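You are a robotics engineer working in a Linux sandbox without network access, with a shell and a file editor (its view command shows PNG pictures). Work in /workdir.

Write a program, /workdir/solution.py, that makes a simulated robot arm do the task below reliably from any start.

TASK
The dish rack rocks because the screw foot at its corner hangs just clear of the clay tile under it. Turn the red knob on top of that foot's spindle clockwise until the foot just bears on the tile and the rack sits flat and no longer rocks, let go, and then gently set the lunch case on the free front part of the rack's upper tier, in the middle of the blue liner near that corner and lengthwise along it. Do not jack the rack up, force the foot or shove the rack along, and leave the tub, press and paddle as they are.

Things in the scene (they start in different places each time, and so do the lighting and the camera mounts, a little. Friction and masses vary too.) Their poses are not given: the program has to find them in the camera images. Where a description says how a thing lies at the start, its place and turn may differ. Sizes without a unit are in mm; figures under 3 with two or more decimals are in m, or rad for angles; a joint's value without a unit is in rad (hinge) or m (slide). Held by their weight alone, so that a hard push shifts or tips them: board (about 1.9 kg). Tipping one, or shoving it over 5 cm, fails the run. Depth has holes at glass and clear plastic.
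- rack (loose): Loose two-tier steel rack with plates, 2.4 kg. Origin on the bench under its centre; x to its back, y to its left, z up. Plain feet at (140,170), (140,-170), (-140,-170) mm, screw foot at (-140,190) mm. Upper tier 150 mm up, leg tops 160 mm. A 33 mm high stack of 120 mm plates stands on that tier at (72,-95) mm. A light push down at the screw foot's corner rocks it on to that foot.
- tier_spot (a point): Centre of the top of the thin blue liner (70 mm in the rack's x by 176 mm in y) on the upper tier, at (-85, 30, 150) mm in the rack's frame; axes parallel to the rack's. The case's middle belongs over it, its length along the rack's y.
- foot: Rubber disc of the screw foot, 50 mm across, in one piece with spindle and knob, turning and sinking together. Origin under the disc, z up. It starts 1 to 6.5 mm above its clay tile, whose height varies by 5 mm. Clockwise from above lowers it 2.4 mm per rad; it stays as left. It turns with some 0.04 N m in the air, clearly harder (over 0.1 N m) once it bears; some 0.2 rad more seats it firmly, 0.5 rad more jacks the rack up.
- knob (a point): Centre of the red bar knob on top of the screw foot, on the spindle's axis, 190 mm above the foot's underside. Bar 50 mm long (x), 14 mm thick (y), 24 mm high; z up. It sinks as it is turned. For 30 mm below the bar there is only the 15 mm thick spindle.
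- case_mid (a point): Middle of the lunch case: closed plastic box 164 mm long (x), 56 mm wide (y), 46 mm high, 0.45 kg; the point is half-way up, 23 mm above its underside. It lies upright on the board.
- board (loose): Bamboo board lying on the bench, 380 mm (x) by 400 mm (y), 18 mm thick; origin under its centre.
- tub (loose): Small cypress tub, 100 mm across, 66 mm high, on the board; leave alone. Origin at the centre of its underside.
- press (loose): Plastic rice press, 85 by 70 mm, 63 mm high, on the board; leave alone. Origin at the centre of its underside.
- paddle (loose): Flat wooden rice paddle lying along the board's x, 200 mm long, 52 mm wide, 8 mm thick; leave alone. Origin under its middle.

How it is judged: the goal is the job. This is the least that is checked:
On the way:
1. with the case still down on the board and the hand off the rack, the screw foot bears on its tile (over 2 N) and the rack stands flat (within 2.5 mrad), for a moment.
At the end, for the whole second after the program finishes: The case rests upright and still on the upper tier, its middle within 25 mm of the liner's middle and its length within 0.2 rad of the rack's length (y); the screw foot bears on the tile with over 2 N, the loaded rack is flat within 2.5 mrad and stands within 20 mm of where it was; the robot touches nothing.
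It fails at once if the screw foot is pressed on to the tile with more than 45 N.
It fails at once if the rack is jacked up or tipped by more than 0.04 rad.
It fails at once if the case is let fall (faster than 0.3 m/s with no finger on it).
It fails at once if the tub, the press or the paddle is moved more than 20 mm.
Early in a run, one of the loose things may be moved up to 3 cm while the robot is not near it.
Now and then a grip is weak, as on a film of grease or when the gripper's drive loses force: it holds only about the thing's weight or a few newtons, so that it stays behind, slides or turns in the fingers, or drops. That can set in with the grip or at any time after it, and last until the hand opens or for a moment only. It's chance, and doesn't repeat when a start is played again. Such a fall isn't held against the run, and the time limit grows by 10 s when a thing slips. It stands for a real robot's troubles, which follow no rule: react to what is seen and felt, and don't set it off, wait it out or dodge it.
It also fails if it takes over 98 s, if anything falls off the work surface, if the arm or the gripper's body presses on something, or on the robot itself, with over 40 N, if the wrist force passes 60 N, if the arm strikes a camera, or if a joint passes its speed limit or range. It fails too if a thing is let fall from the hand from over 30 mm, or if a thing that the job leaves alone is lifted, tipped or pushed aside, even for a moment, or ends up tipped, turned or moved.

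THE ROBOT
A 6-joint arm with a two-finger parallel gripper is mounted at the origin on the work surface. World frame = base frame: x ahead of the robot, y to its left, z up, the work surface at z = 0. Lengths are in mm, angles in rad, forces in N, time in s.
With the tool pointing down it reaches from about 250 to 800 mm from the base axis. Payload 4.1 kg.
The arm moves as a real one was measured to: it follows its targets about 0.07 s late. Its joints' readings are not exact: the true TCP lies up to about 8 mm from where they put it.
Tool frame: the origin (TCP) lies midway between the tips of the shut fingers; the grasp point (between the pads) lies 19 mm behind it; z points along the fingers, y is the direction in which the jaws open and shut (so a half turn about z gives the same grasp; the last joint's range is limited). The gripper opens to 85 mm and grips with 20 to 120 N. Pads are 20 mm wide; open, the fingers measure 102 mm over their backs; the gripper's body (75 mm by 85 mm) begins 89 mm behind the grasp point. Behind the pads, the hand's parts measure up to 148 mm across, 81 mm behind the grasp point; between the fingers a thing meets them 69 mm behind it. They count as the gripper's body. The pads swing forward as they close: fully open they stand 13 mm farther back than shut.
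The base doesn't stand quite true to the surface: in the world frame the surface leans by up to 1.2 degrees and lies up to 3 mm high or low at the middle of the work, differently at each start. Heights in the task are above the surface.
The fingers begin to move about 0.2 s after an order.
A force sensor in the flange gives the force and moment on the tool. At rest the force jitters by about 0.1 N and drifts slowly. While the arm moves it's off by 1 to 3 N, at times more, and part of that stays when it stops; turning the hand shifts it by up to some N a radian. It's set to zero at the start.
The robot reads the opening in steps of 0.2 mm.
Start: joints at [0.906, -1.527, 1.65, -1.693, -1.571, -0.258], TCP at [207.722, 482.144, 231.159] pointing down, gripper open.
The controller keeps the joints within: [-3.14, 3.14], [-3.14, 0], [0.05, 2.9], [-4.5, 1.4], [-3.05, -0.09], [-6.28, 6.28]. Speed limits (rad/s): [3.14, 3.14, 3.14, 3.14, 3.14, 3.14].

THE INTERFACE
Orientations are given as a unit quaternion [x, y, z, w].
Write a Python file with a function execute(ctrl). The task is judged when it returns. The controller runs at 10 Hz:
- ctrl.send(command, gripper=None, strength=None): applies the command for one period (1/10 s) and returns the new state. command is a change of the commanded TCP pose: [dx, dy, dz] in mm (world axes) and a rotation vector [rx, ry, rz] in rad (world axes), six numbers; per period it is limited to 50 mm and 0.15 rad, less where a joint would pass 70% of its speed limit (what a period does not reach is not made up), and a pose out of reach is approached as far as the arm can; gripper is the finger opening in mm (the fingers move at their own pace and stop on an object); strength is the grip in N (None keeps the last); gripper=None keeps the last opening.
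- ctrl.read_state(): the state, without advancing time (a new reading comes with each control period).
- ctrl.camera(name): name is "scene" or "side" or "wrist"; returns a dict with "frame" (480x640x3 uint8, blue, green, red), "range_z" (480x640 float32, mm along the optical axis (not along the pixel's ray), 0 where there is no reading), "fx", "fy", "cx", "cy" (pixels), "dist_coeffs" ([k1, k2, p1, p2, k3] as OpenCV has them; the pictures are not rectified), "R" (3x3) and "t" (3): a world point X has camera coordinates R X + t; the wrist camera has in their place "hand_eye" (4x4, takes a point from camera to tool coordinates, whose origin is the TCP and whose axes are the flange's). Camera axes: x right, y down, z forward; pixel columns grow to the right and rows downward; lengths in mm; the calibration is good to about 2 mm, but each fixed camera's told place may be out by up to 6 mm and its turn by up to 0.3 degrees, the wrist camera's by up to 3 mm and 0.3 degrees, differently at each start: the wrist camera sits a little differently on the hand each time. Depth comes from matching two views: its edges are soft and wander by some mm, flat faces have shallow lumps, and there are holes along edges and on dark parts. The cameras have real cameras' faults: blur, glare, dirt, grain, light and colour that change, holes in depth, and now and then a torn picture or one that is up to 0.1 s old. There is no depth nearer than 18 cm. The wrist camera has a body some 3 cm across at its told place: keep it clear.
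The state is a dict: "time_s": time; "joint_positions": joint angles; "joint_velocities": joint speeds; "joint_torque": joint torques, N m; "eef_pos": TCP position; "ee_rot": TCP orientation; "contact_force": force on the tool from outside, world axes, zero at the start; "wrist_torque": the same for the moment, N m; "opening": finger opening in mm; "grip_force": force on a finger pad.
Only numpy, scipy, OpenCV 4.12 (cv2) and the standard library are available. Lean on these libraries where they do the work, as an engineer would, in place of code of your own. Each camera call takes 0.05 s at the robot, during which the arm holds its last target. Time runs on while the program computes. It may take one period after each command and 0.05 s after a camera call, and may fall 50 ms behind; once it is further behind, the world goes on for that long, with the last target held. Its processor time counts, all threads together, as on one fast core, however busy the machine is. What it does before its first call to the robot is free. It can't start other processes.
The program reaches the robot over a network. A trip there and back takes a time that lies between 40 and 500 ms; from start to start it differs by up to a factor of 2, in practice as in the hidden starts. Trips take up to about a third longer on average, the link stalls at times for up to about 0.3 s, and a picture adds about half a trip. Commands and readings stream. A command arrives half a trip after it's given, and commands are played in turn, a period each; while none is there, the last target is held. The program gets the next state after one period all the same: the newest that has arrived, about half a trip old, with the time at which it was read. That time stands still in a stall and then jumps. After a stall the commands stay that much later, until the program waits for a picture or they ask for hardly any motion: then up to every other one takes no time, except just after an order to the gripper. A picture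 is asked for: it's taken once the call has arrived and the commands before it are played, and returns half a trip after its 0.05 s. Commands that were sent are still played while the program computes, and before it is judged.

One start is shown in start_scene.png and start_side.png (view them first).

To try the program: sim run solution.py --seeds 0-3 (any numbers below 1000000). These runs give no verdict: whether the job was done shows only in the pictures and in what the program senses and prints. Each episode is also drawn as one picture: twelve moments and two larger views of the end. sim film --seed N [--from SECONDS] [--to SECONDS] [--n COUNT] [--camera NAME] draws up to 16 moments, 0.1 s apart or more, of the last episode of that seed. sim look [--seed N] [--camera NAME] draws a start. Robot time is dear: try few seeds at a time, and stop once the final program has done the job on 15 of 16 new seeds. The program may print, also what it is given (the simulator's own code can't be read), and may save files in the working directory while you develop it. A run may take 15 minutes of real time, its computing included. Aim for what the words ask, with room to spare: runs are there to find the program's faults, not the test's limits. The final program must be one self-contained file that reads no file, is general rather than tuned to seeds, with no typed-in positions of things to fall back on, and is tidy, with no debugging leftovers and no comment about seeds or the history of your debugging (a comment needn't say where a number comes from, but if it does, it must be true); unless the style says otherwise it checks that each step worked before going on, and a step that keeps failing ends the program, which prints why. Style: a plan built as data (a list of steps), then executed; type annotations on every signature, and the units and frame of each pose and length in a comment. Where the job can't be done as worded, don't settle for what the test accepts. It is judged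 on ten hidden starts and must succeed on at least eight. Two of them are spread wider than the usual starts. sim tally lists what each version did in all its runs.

View /workdir/start_scene.png

View /workdir/start_side.png

```bash
cd /workdir; ls -la; sim --help; sim run --help; nproc; python3 -c "import cv2,scipy;print(cv2.__version__,scipy.__version__)"; python3 -c "import matplotlib"
```

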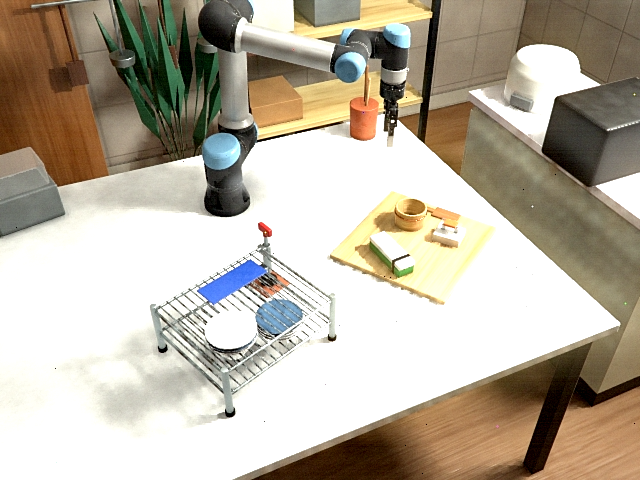

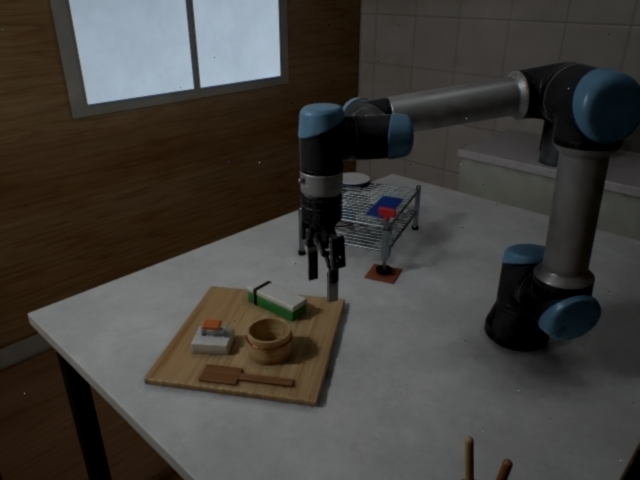

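```text
total 668
drwxr-xr-x  3 agent agent   4096 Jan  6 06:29 .
drwxr-xr-x 23 root  root    4096 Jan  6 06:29 ..
drwxr-xr-x  2 agent agent   4096 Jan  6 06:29 pics
-rw-r--r--  1 agent agent 374049 Jan  1  1970 start_scene.png
-rw-r--r--  1 agent agent 293609 Jan  1  1970 start_side.png
usage: sim [-h] {run,look,film,tally} ...

positional arguments:
  {run,look,film,tally}

options:
  -h, --help            show this help message and exit
usage: sim run [-h] [--seeds SEEDS] [--film] program

positional arguments:
  program

options:
  -h, --help     show this help message and exit
  --seeds SEEDS
  --film
4
4.12.0 1.16.1
Traceback (most recent call last):
  File "<string>", line 1, in <module>
    import matplotlib
ModuleNotFoundError: No module named 'matplotlib'
```

```bash
cd /workdir; sim look --help; sim film --help; for s in 1 2 3 4 5 6; do sim look --seed $s; done; ls pics; sim tally
```

```text
usage: sim look [-h] [--seed SEED] [--camera CAMERA]

options:
  -h, --help       show this help message and exit
  --seed SEED
  --camera CAMERA
usage: sim film [-h] [--seed SEED] [--from START] [--to STOP] [--n N]
                [--camera CAMERA]

options:
  -h, --help       show this help message and exit
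  --seed SEED
  --from START
  --to STOP
  --n N
  --camera CAMERA
picture: /workdir/pics/look_1.png
picture: /workdir/pics/look_2.png
picture: /workdir/pics/look_3.png
picture: /workdir/pics/look_4.png
picture: /workdir/pics/look_5.png
picture: /workdir/pics/look_6.png
look_1.png
look_2.png
look_3.png
look_4.png
look_5.png
look_6.png
no runs yet
```

```bash
cd /workdir; python3 -c "
import cv2,numpy as np
I=[cv2.imread(f'pics/look_{i}.png') for i in range(1,7)]
print(I[0].shape)
cv2.imwrite('m.png',np.vstack([np.hstack(I[:3]),np.hstack(I[3:])]))"
```

View /workdir/m.png

```text
(480, 640, 3)
```

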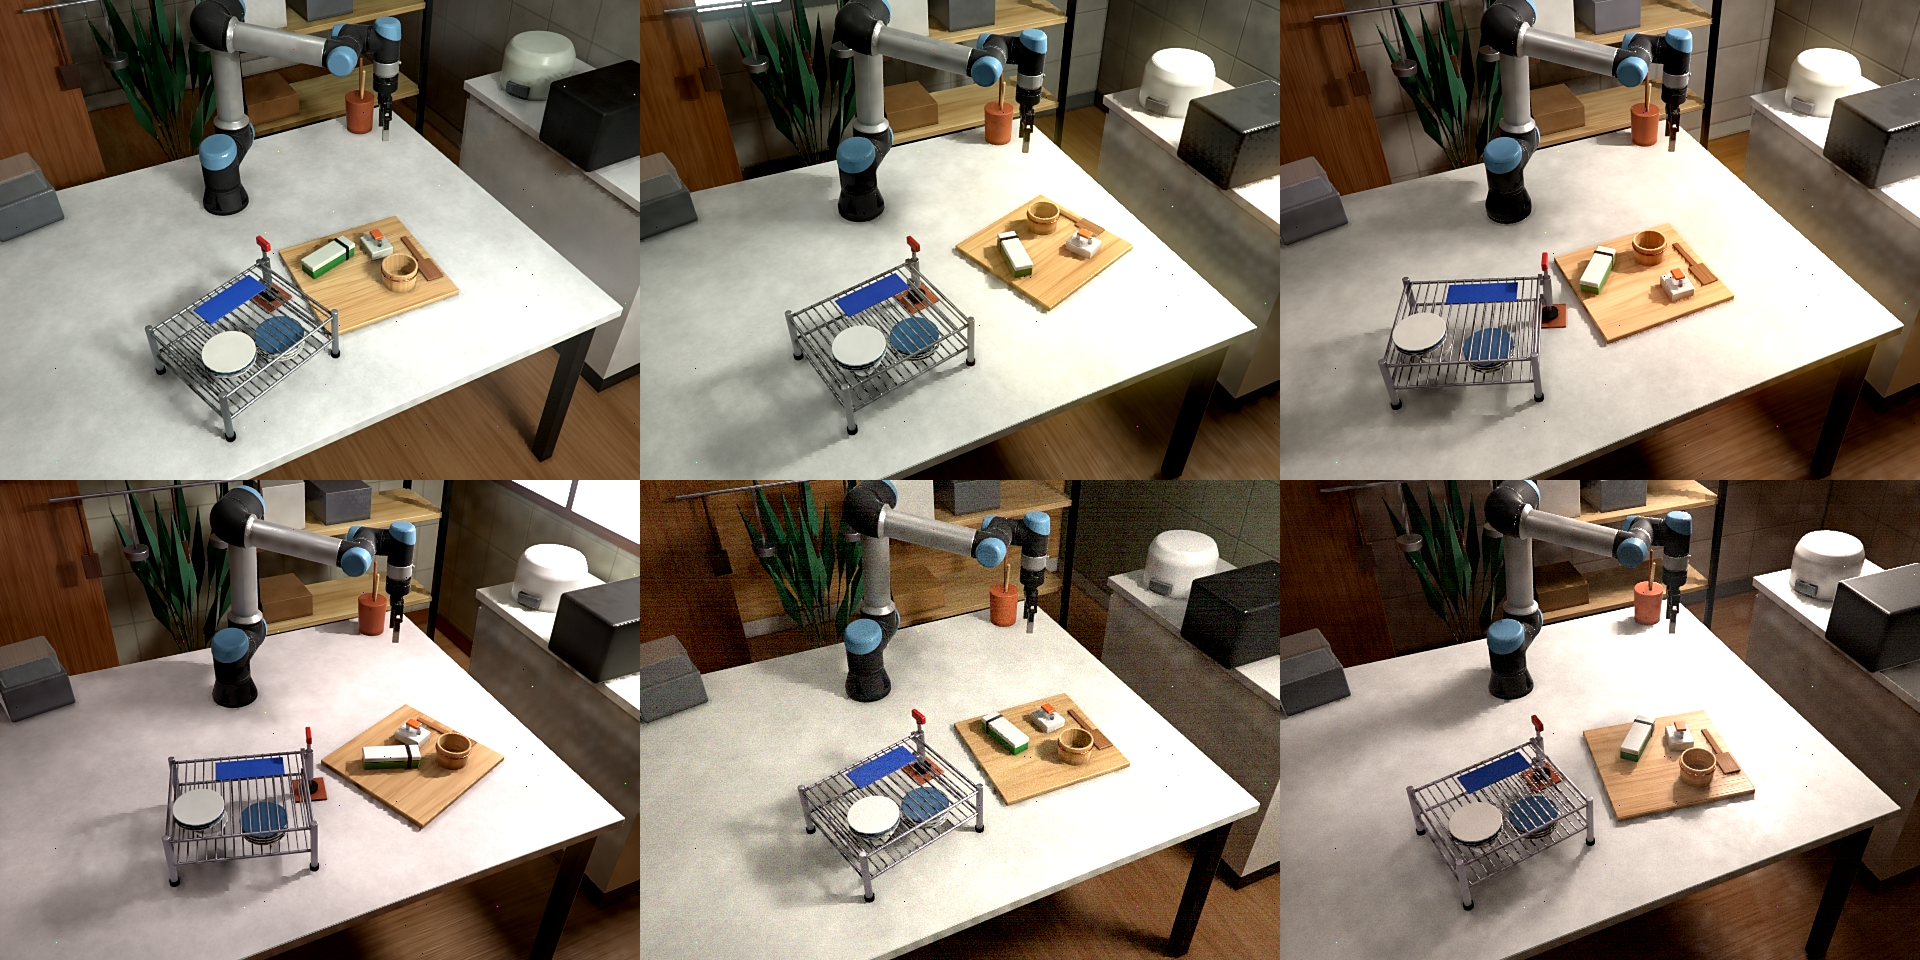

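```bash
cd /workdir; mkdir -p d; cat > p0.py <<'E'
import numpy as np, pickle, time, os
def execute(ctrl):
    s=ctrl.read_state(); print(s)
    out={'s':s}
    for n in ('scene','side','wrist'):
        out[n]=ctrl.camera(n); print(n,ctrl.read_state()['time_s'],{k:v for k,v in out[n].items() if k not in('frame','range_z')})
    for i in range(8):
        s=ctrl.send([0]*6); print(s['time_s'],s['contact_force'],s['wrist_torque'],s['joint_torque'])
    pickle.dump(out,open(f'd/start_{int(time.time()*1000)%10**8}.pkl','wb'))
E
sim run p0.py --seeds 1-2; ls d pics
```

```text
seed 1: ran (2.68 s)
  peaks (forces smoothed over 0.04 s; joint_speed as a share of its limit): {'wrist_N': 0.03, 'joint_speed': 0.0}
  printed:
    {'time_s': 0.0, 'joint_positions': array([ 0.905904, -1.527096,  1.649604, -1.6932  , -1.5708  , -0.258096]), 'joint_velocities': array([-0.00062553,  0.00076795, -0.00359323,  0.00026879,  0.00377522,
            0.00249778]), 'joint_torque': array([-4.75296367e-01, -2.45741981e+01, -2.29417952e+01, -2.53689898e+00,
           -3.87986221e-03,  2.52939051e-02]), 'eef_pos': array([207.71925251, 482.14388397, 231.15471583]), 'ee_rot': array([ 8.35364929e-01,  5.49695764e-01, -4.88663716e-05,  1.83431423e-05]), 'contact_force': array([0., 0., 0.]), 'wrist_torque': array([0.00903558, 0.00602337, 0.00340471]), 'grip_force': 0.0, 'opening': 85.32900000000001}
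    scene 0.1333 {'fx': 662.2, 'fy': 662.2, 'cx': 337.2, 'cy': 257.1, 'dist_coeffs': array([0.0486, 0.    , 0.    , 0.    , 0.    ]), 'R': array([[ 0.44566103,  0.89490789, -0.02293707],
           [ 0.57086598, -0.30383917, -0.76275408],
           [-0.68956383,  0.32683577, -0.64628175]]), 't': array([-373.17631988, -184.33078081, 2215.9979977 ])}
    side 0.325 {'fx': 537.59, 'fy': 537.59, 'cx': 319.5, 'cy': 239.5, 'dist_coeffs': array([0., 0., 0., 0., 0.]), 'R': array([[-0.7329665 , -0.68018631,  0.01032887],
           [-0.30123547,  0.31092173, -0.90143489],
           [ 0.60993221, -0.663833  , -0.43279146]]), 't': array([ 487.53990014,  241.92456294, 1319.27040285])}
    wrist 0.4833 {'fx': 390.91, 'fy': 390.46, 'cx': 321.5, 'cy': 243.29, 'dist_coeffs': array([-0.05466,  0.06127, -0.00058,  0.00097, -0.02018]), 'hand_eye': array([[ 2.46021912e-05, -9.70248458e-01, -2.42111399e-01,
             7.18922390e+01],
           [ 9.99999787e-01, -1.33882763e-04,  6.38143146e-04,
             1.40260748e+01],
           [-6.51571946e-04, -2.42111363e-01,  9.70248248e-01,
            -1.89855533e+02],
           [ 0.00000000e+00,  0.00000000e+00,  0.00000000e+00,
             1.00000000e+00]])}
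    0.6 [-0.00403356 -0.16720688  0.1680678 ] [-0.00380467  0.00156184  0.01287341] [-4.91056863e-01 -2.46091625e+01 -2.29924834e+01 -2.50743535e+00
     -5.01591302e-02  3.72393306e-03]
    0.6917 [-0.03677911 -0.03587962  0.08194933] [0.00146828 0.00256856 0.0079532 ] [-5.33932584e-01 -2.45483556e+01 -2.30022496e+01 -2.49478641e+00
     -1.15850794e-02 -7.17978258e-03]
    0.8 [0.11637554 0.07683129 0.06411513] [ 0.00428945 -0.00372428  0.00445689] [ -0.4625464  -24.61072291 -23.00129211  -2.49057888  -0.05489544
       0.04283326]
    0.8917 [ 0.18212226 -0.15745974 -0.28531635] [-0.00194905 -0.00708884  0.00144338] [-4.67227431e-01 -2.45952170e+01 -2.29470254e+01 -2.45575045e+00
      1.30361165e-02 -2.66851540e-02]
    0.9833 [-0.14537341  0.11454415 -0.05534751] [-0.00647423  0.00401156  0.00747936] [-5.22407027e-01 -2.46057377e+01 -2.29470932e+01 -2.52340102e+00
     -2.77758901e-02  1.10776124e-02]
    1.1 [-0.1331166  -0.09287435  0.08951718] [ 0.00319     0.00628836 -0.00362014] [ -0.49112232 -24.61894159 -22.9397577   -2.47956889  -0.05806978
       0.04087101]
    1.2 [-0.21972315  0.10127361 -0.06036781] [-7.00199107e-03 -8.23854343e-03 -4.74726874e-05] [-5.12675097e-01 -2.46298017e+01 -2.29756183e+01 -2.49616308e+00
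     -3.12020884e-02 -1.55905533e-02]
    1.3 [-0.00789668 -0.27434163  0.04342681] [-0.00262544  0.00794396  0.006338  ] [-5.24649962e-01 -2.45956654e+01 -2.29946348e+01 -2.53488643e+00
     -1.58061030e-02 -3.07285078e-02]
seed 2: ran (2.7 s)
  peaks (forces smoothed over 0.04 s; joint_speed as a share of its limit): {'wrist_N': 0.03, 'joint_speed': 0.0}
  printed:
    {'time_s': 0.0, 'joint_positions': array([ 0.905904, -1.527096,  1.649604, -1.6932  , -1.5708  , -0.258096]), 'joint_velocities': array([-0.00118408, -0.00172314,  0.00222883,  0.00121284,  0.00200142,
           -0.00220517]), 'joint_torque': array([ 7.80661652e-02, -2.55798050e+01, -2.28503585e+01, -2.50018325e+00,
           -1.99558511e-02, -1.95385978e-02]), 'eef_pos': array([207.71925251, 482.14388397, 231.15471583]), 'ee_rot': array([ 8.35364929e-01,  5.49695764e-01, -4.88663716e-05,  1.83431423e-05]), 'contact_force': array([0., 0., 0.]), 'wrist_torque': array([-0.00013871,  0.00131267,  0.00098988]), 'grip_force': 0.0, 'opening': 85.32900000000001}
    scene 0.2167 {'fx': 662.2, 'fy': 662.2, 'cx': 337.2, 'cy': 257.1, 'dist_coeffs': array([0.0486, 0.    , 0.    , 0.    , 0.    ]), 'R': array([[ 0.43439114,  0.90029007,  0.0279664 ],
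           [ 0.58555927, -0.25866832, -0.76825194],
           [-0.68441557,  0.35009782, -0.63953643]]), 't': array([-387.21568911, -157.75690604, 2193.71912939])}
    side 0.35 {'fx': 537.59, 'fy': 537.59, 'cx': 319.5, 'cy': 239.5, 'dist_coeffs': array([0., 0., 0., 0., 0.]), 'R': array([[-0.7153045 , -0.6987989 ,  0.00442341],
           [-0.29782994,  0.29912624, -0.90654333],
           [ 0.63216833, -0.64977195, -0.42208958]]), 't': array([ 497.37294979,  255.14170103, 1323.73677191])}
    wrist 0.525 {'fx': 390.91, 'fy': 390.46, 'cx': 321.5, 'cy': 243.29, 'dist_coeffs': array([-0.05466,  0.06127, -0.00058,  0.00097, -0.02018]), 'hand_eye': array([[ 2.46021912e-05, -9.70248458e-01, -2.42111399e-01,
             7.19013498e+01],
           [ 9.99999787e-01, -1.33882763e-04,  6.38143146e-04,
             1.40316805e+01],
           [-6.51571946e-04, -2.42111363e-01,  9.70248248e-01,
            -1.89849166e+02],
           [ 0.00000000e+00,  0.00000000e+00,  0.00000000e+00,
             1.00000000e+00]])}
    0.625 [ 0.02724698  0.00455688 -0.14858397] [-0.00094771  0.00638541  0.00514346] [ 5.64780985e-02 -2.55534441e+01 -2.28454861e+01 -2.46629594e+00
     -2.75037958e-02 -1.44640373e-02]
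    0.725 [-0.25756166 -0.16914908 -0.22780126] [-0.00643034  0.00222599 -0.00540869] [ 3.05137252e-02 -2.55828288e+01 -2.28842345e+01 -2.51518794e+00
     -8.96829789e-03  3.01849768e-02]
    0.825 [ 0.35497475  0.21025338 -0.02586786] [-0.01931191  0.00773379 -0.00310929] [-3.64126072e-03 -2.56549742e+01 -2.28316905e+01 -2.49569034e+00
      3.77133219e-03  8.95761563e-03]
    0.9167 [-0.11810743 -0.55711813 -0.16685036] [-0.00040065  0.01186035  0.00324315] [ 5.70149294e-02 -2.56178695e+01 -2.28384250e+01 -2.49445840e+00
     -1.58197764e-02 -3.96147160e-02]
    1.025 [-0.05908548  0.15124442  0.1781471 ] [-0.00478383 -0.01055578  0.00574301] [  0.05684703 -25.61175911 -22.79900858  -2.48375984  -0.02919256
       0.03465993]
    1.125 [-0.20088718  0.02626238 -0.18743008] [ 0.00596999 -0.00087803  0.00302921] [ 6.57857873e-02 -2.55525663e+01 -2.28758247e+01 -2.47470753e+00
     -6.01667958e-03  1.10365903e-02]
    1.225 [-0.14728018  0.14411293  0.00266478] [0.00026338 0.00181918 0.00227406] [ 6.82927138e-02 -2.55327433e+01 -2.28723103e+01 -2.47625986e+00
      5.61821244e-03 -3.17497229e-04]
    1.325 [ 0.04690089 -0.03988093  0.2165062 ] [ 0.01019178  0.00159995 -0.00514161] [ 6.48794872e-02 -2.55873789e+01 -2.28210500e+01 -2.46984927e+00
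     -1.19298219e-02  1.31407390e-02]
seed 1 drawn, picture: /workdir/pics/film_2_1.png
seed 2 drawn, picture: /workdir/pics/film_2_2.png
2 run
d:
start_17043825.pkl
start_17044316.pkl

pics:
film_2_1.png
film_2_2.png
look_1.png
look_2.png
look_3.png
look_4.png
look_5.png
look_6.png
```

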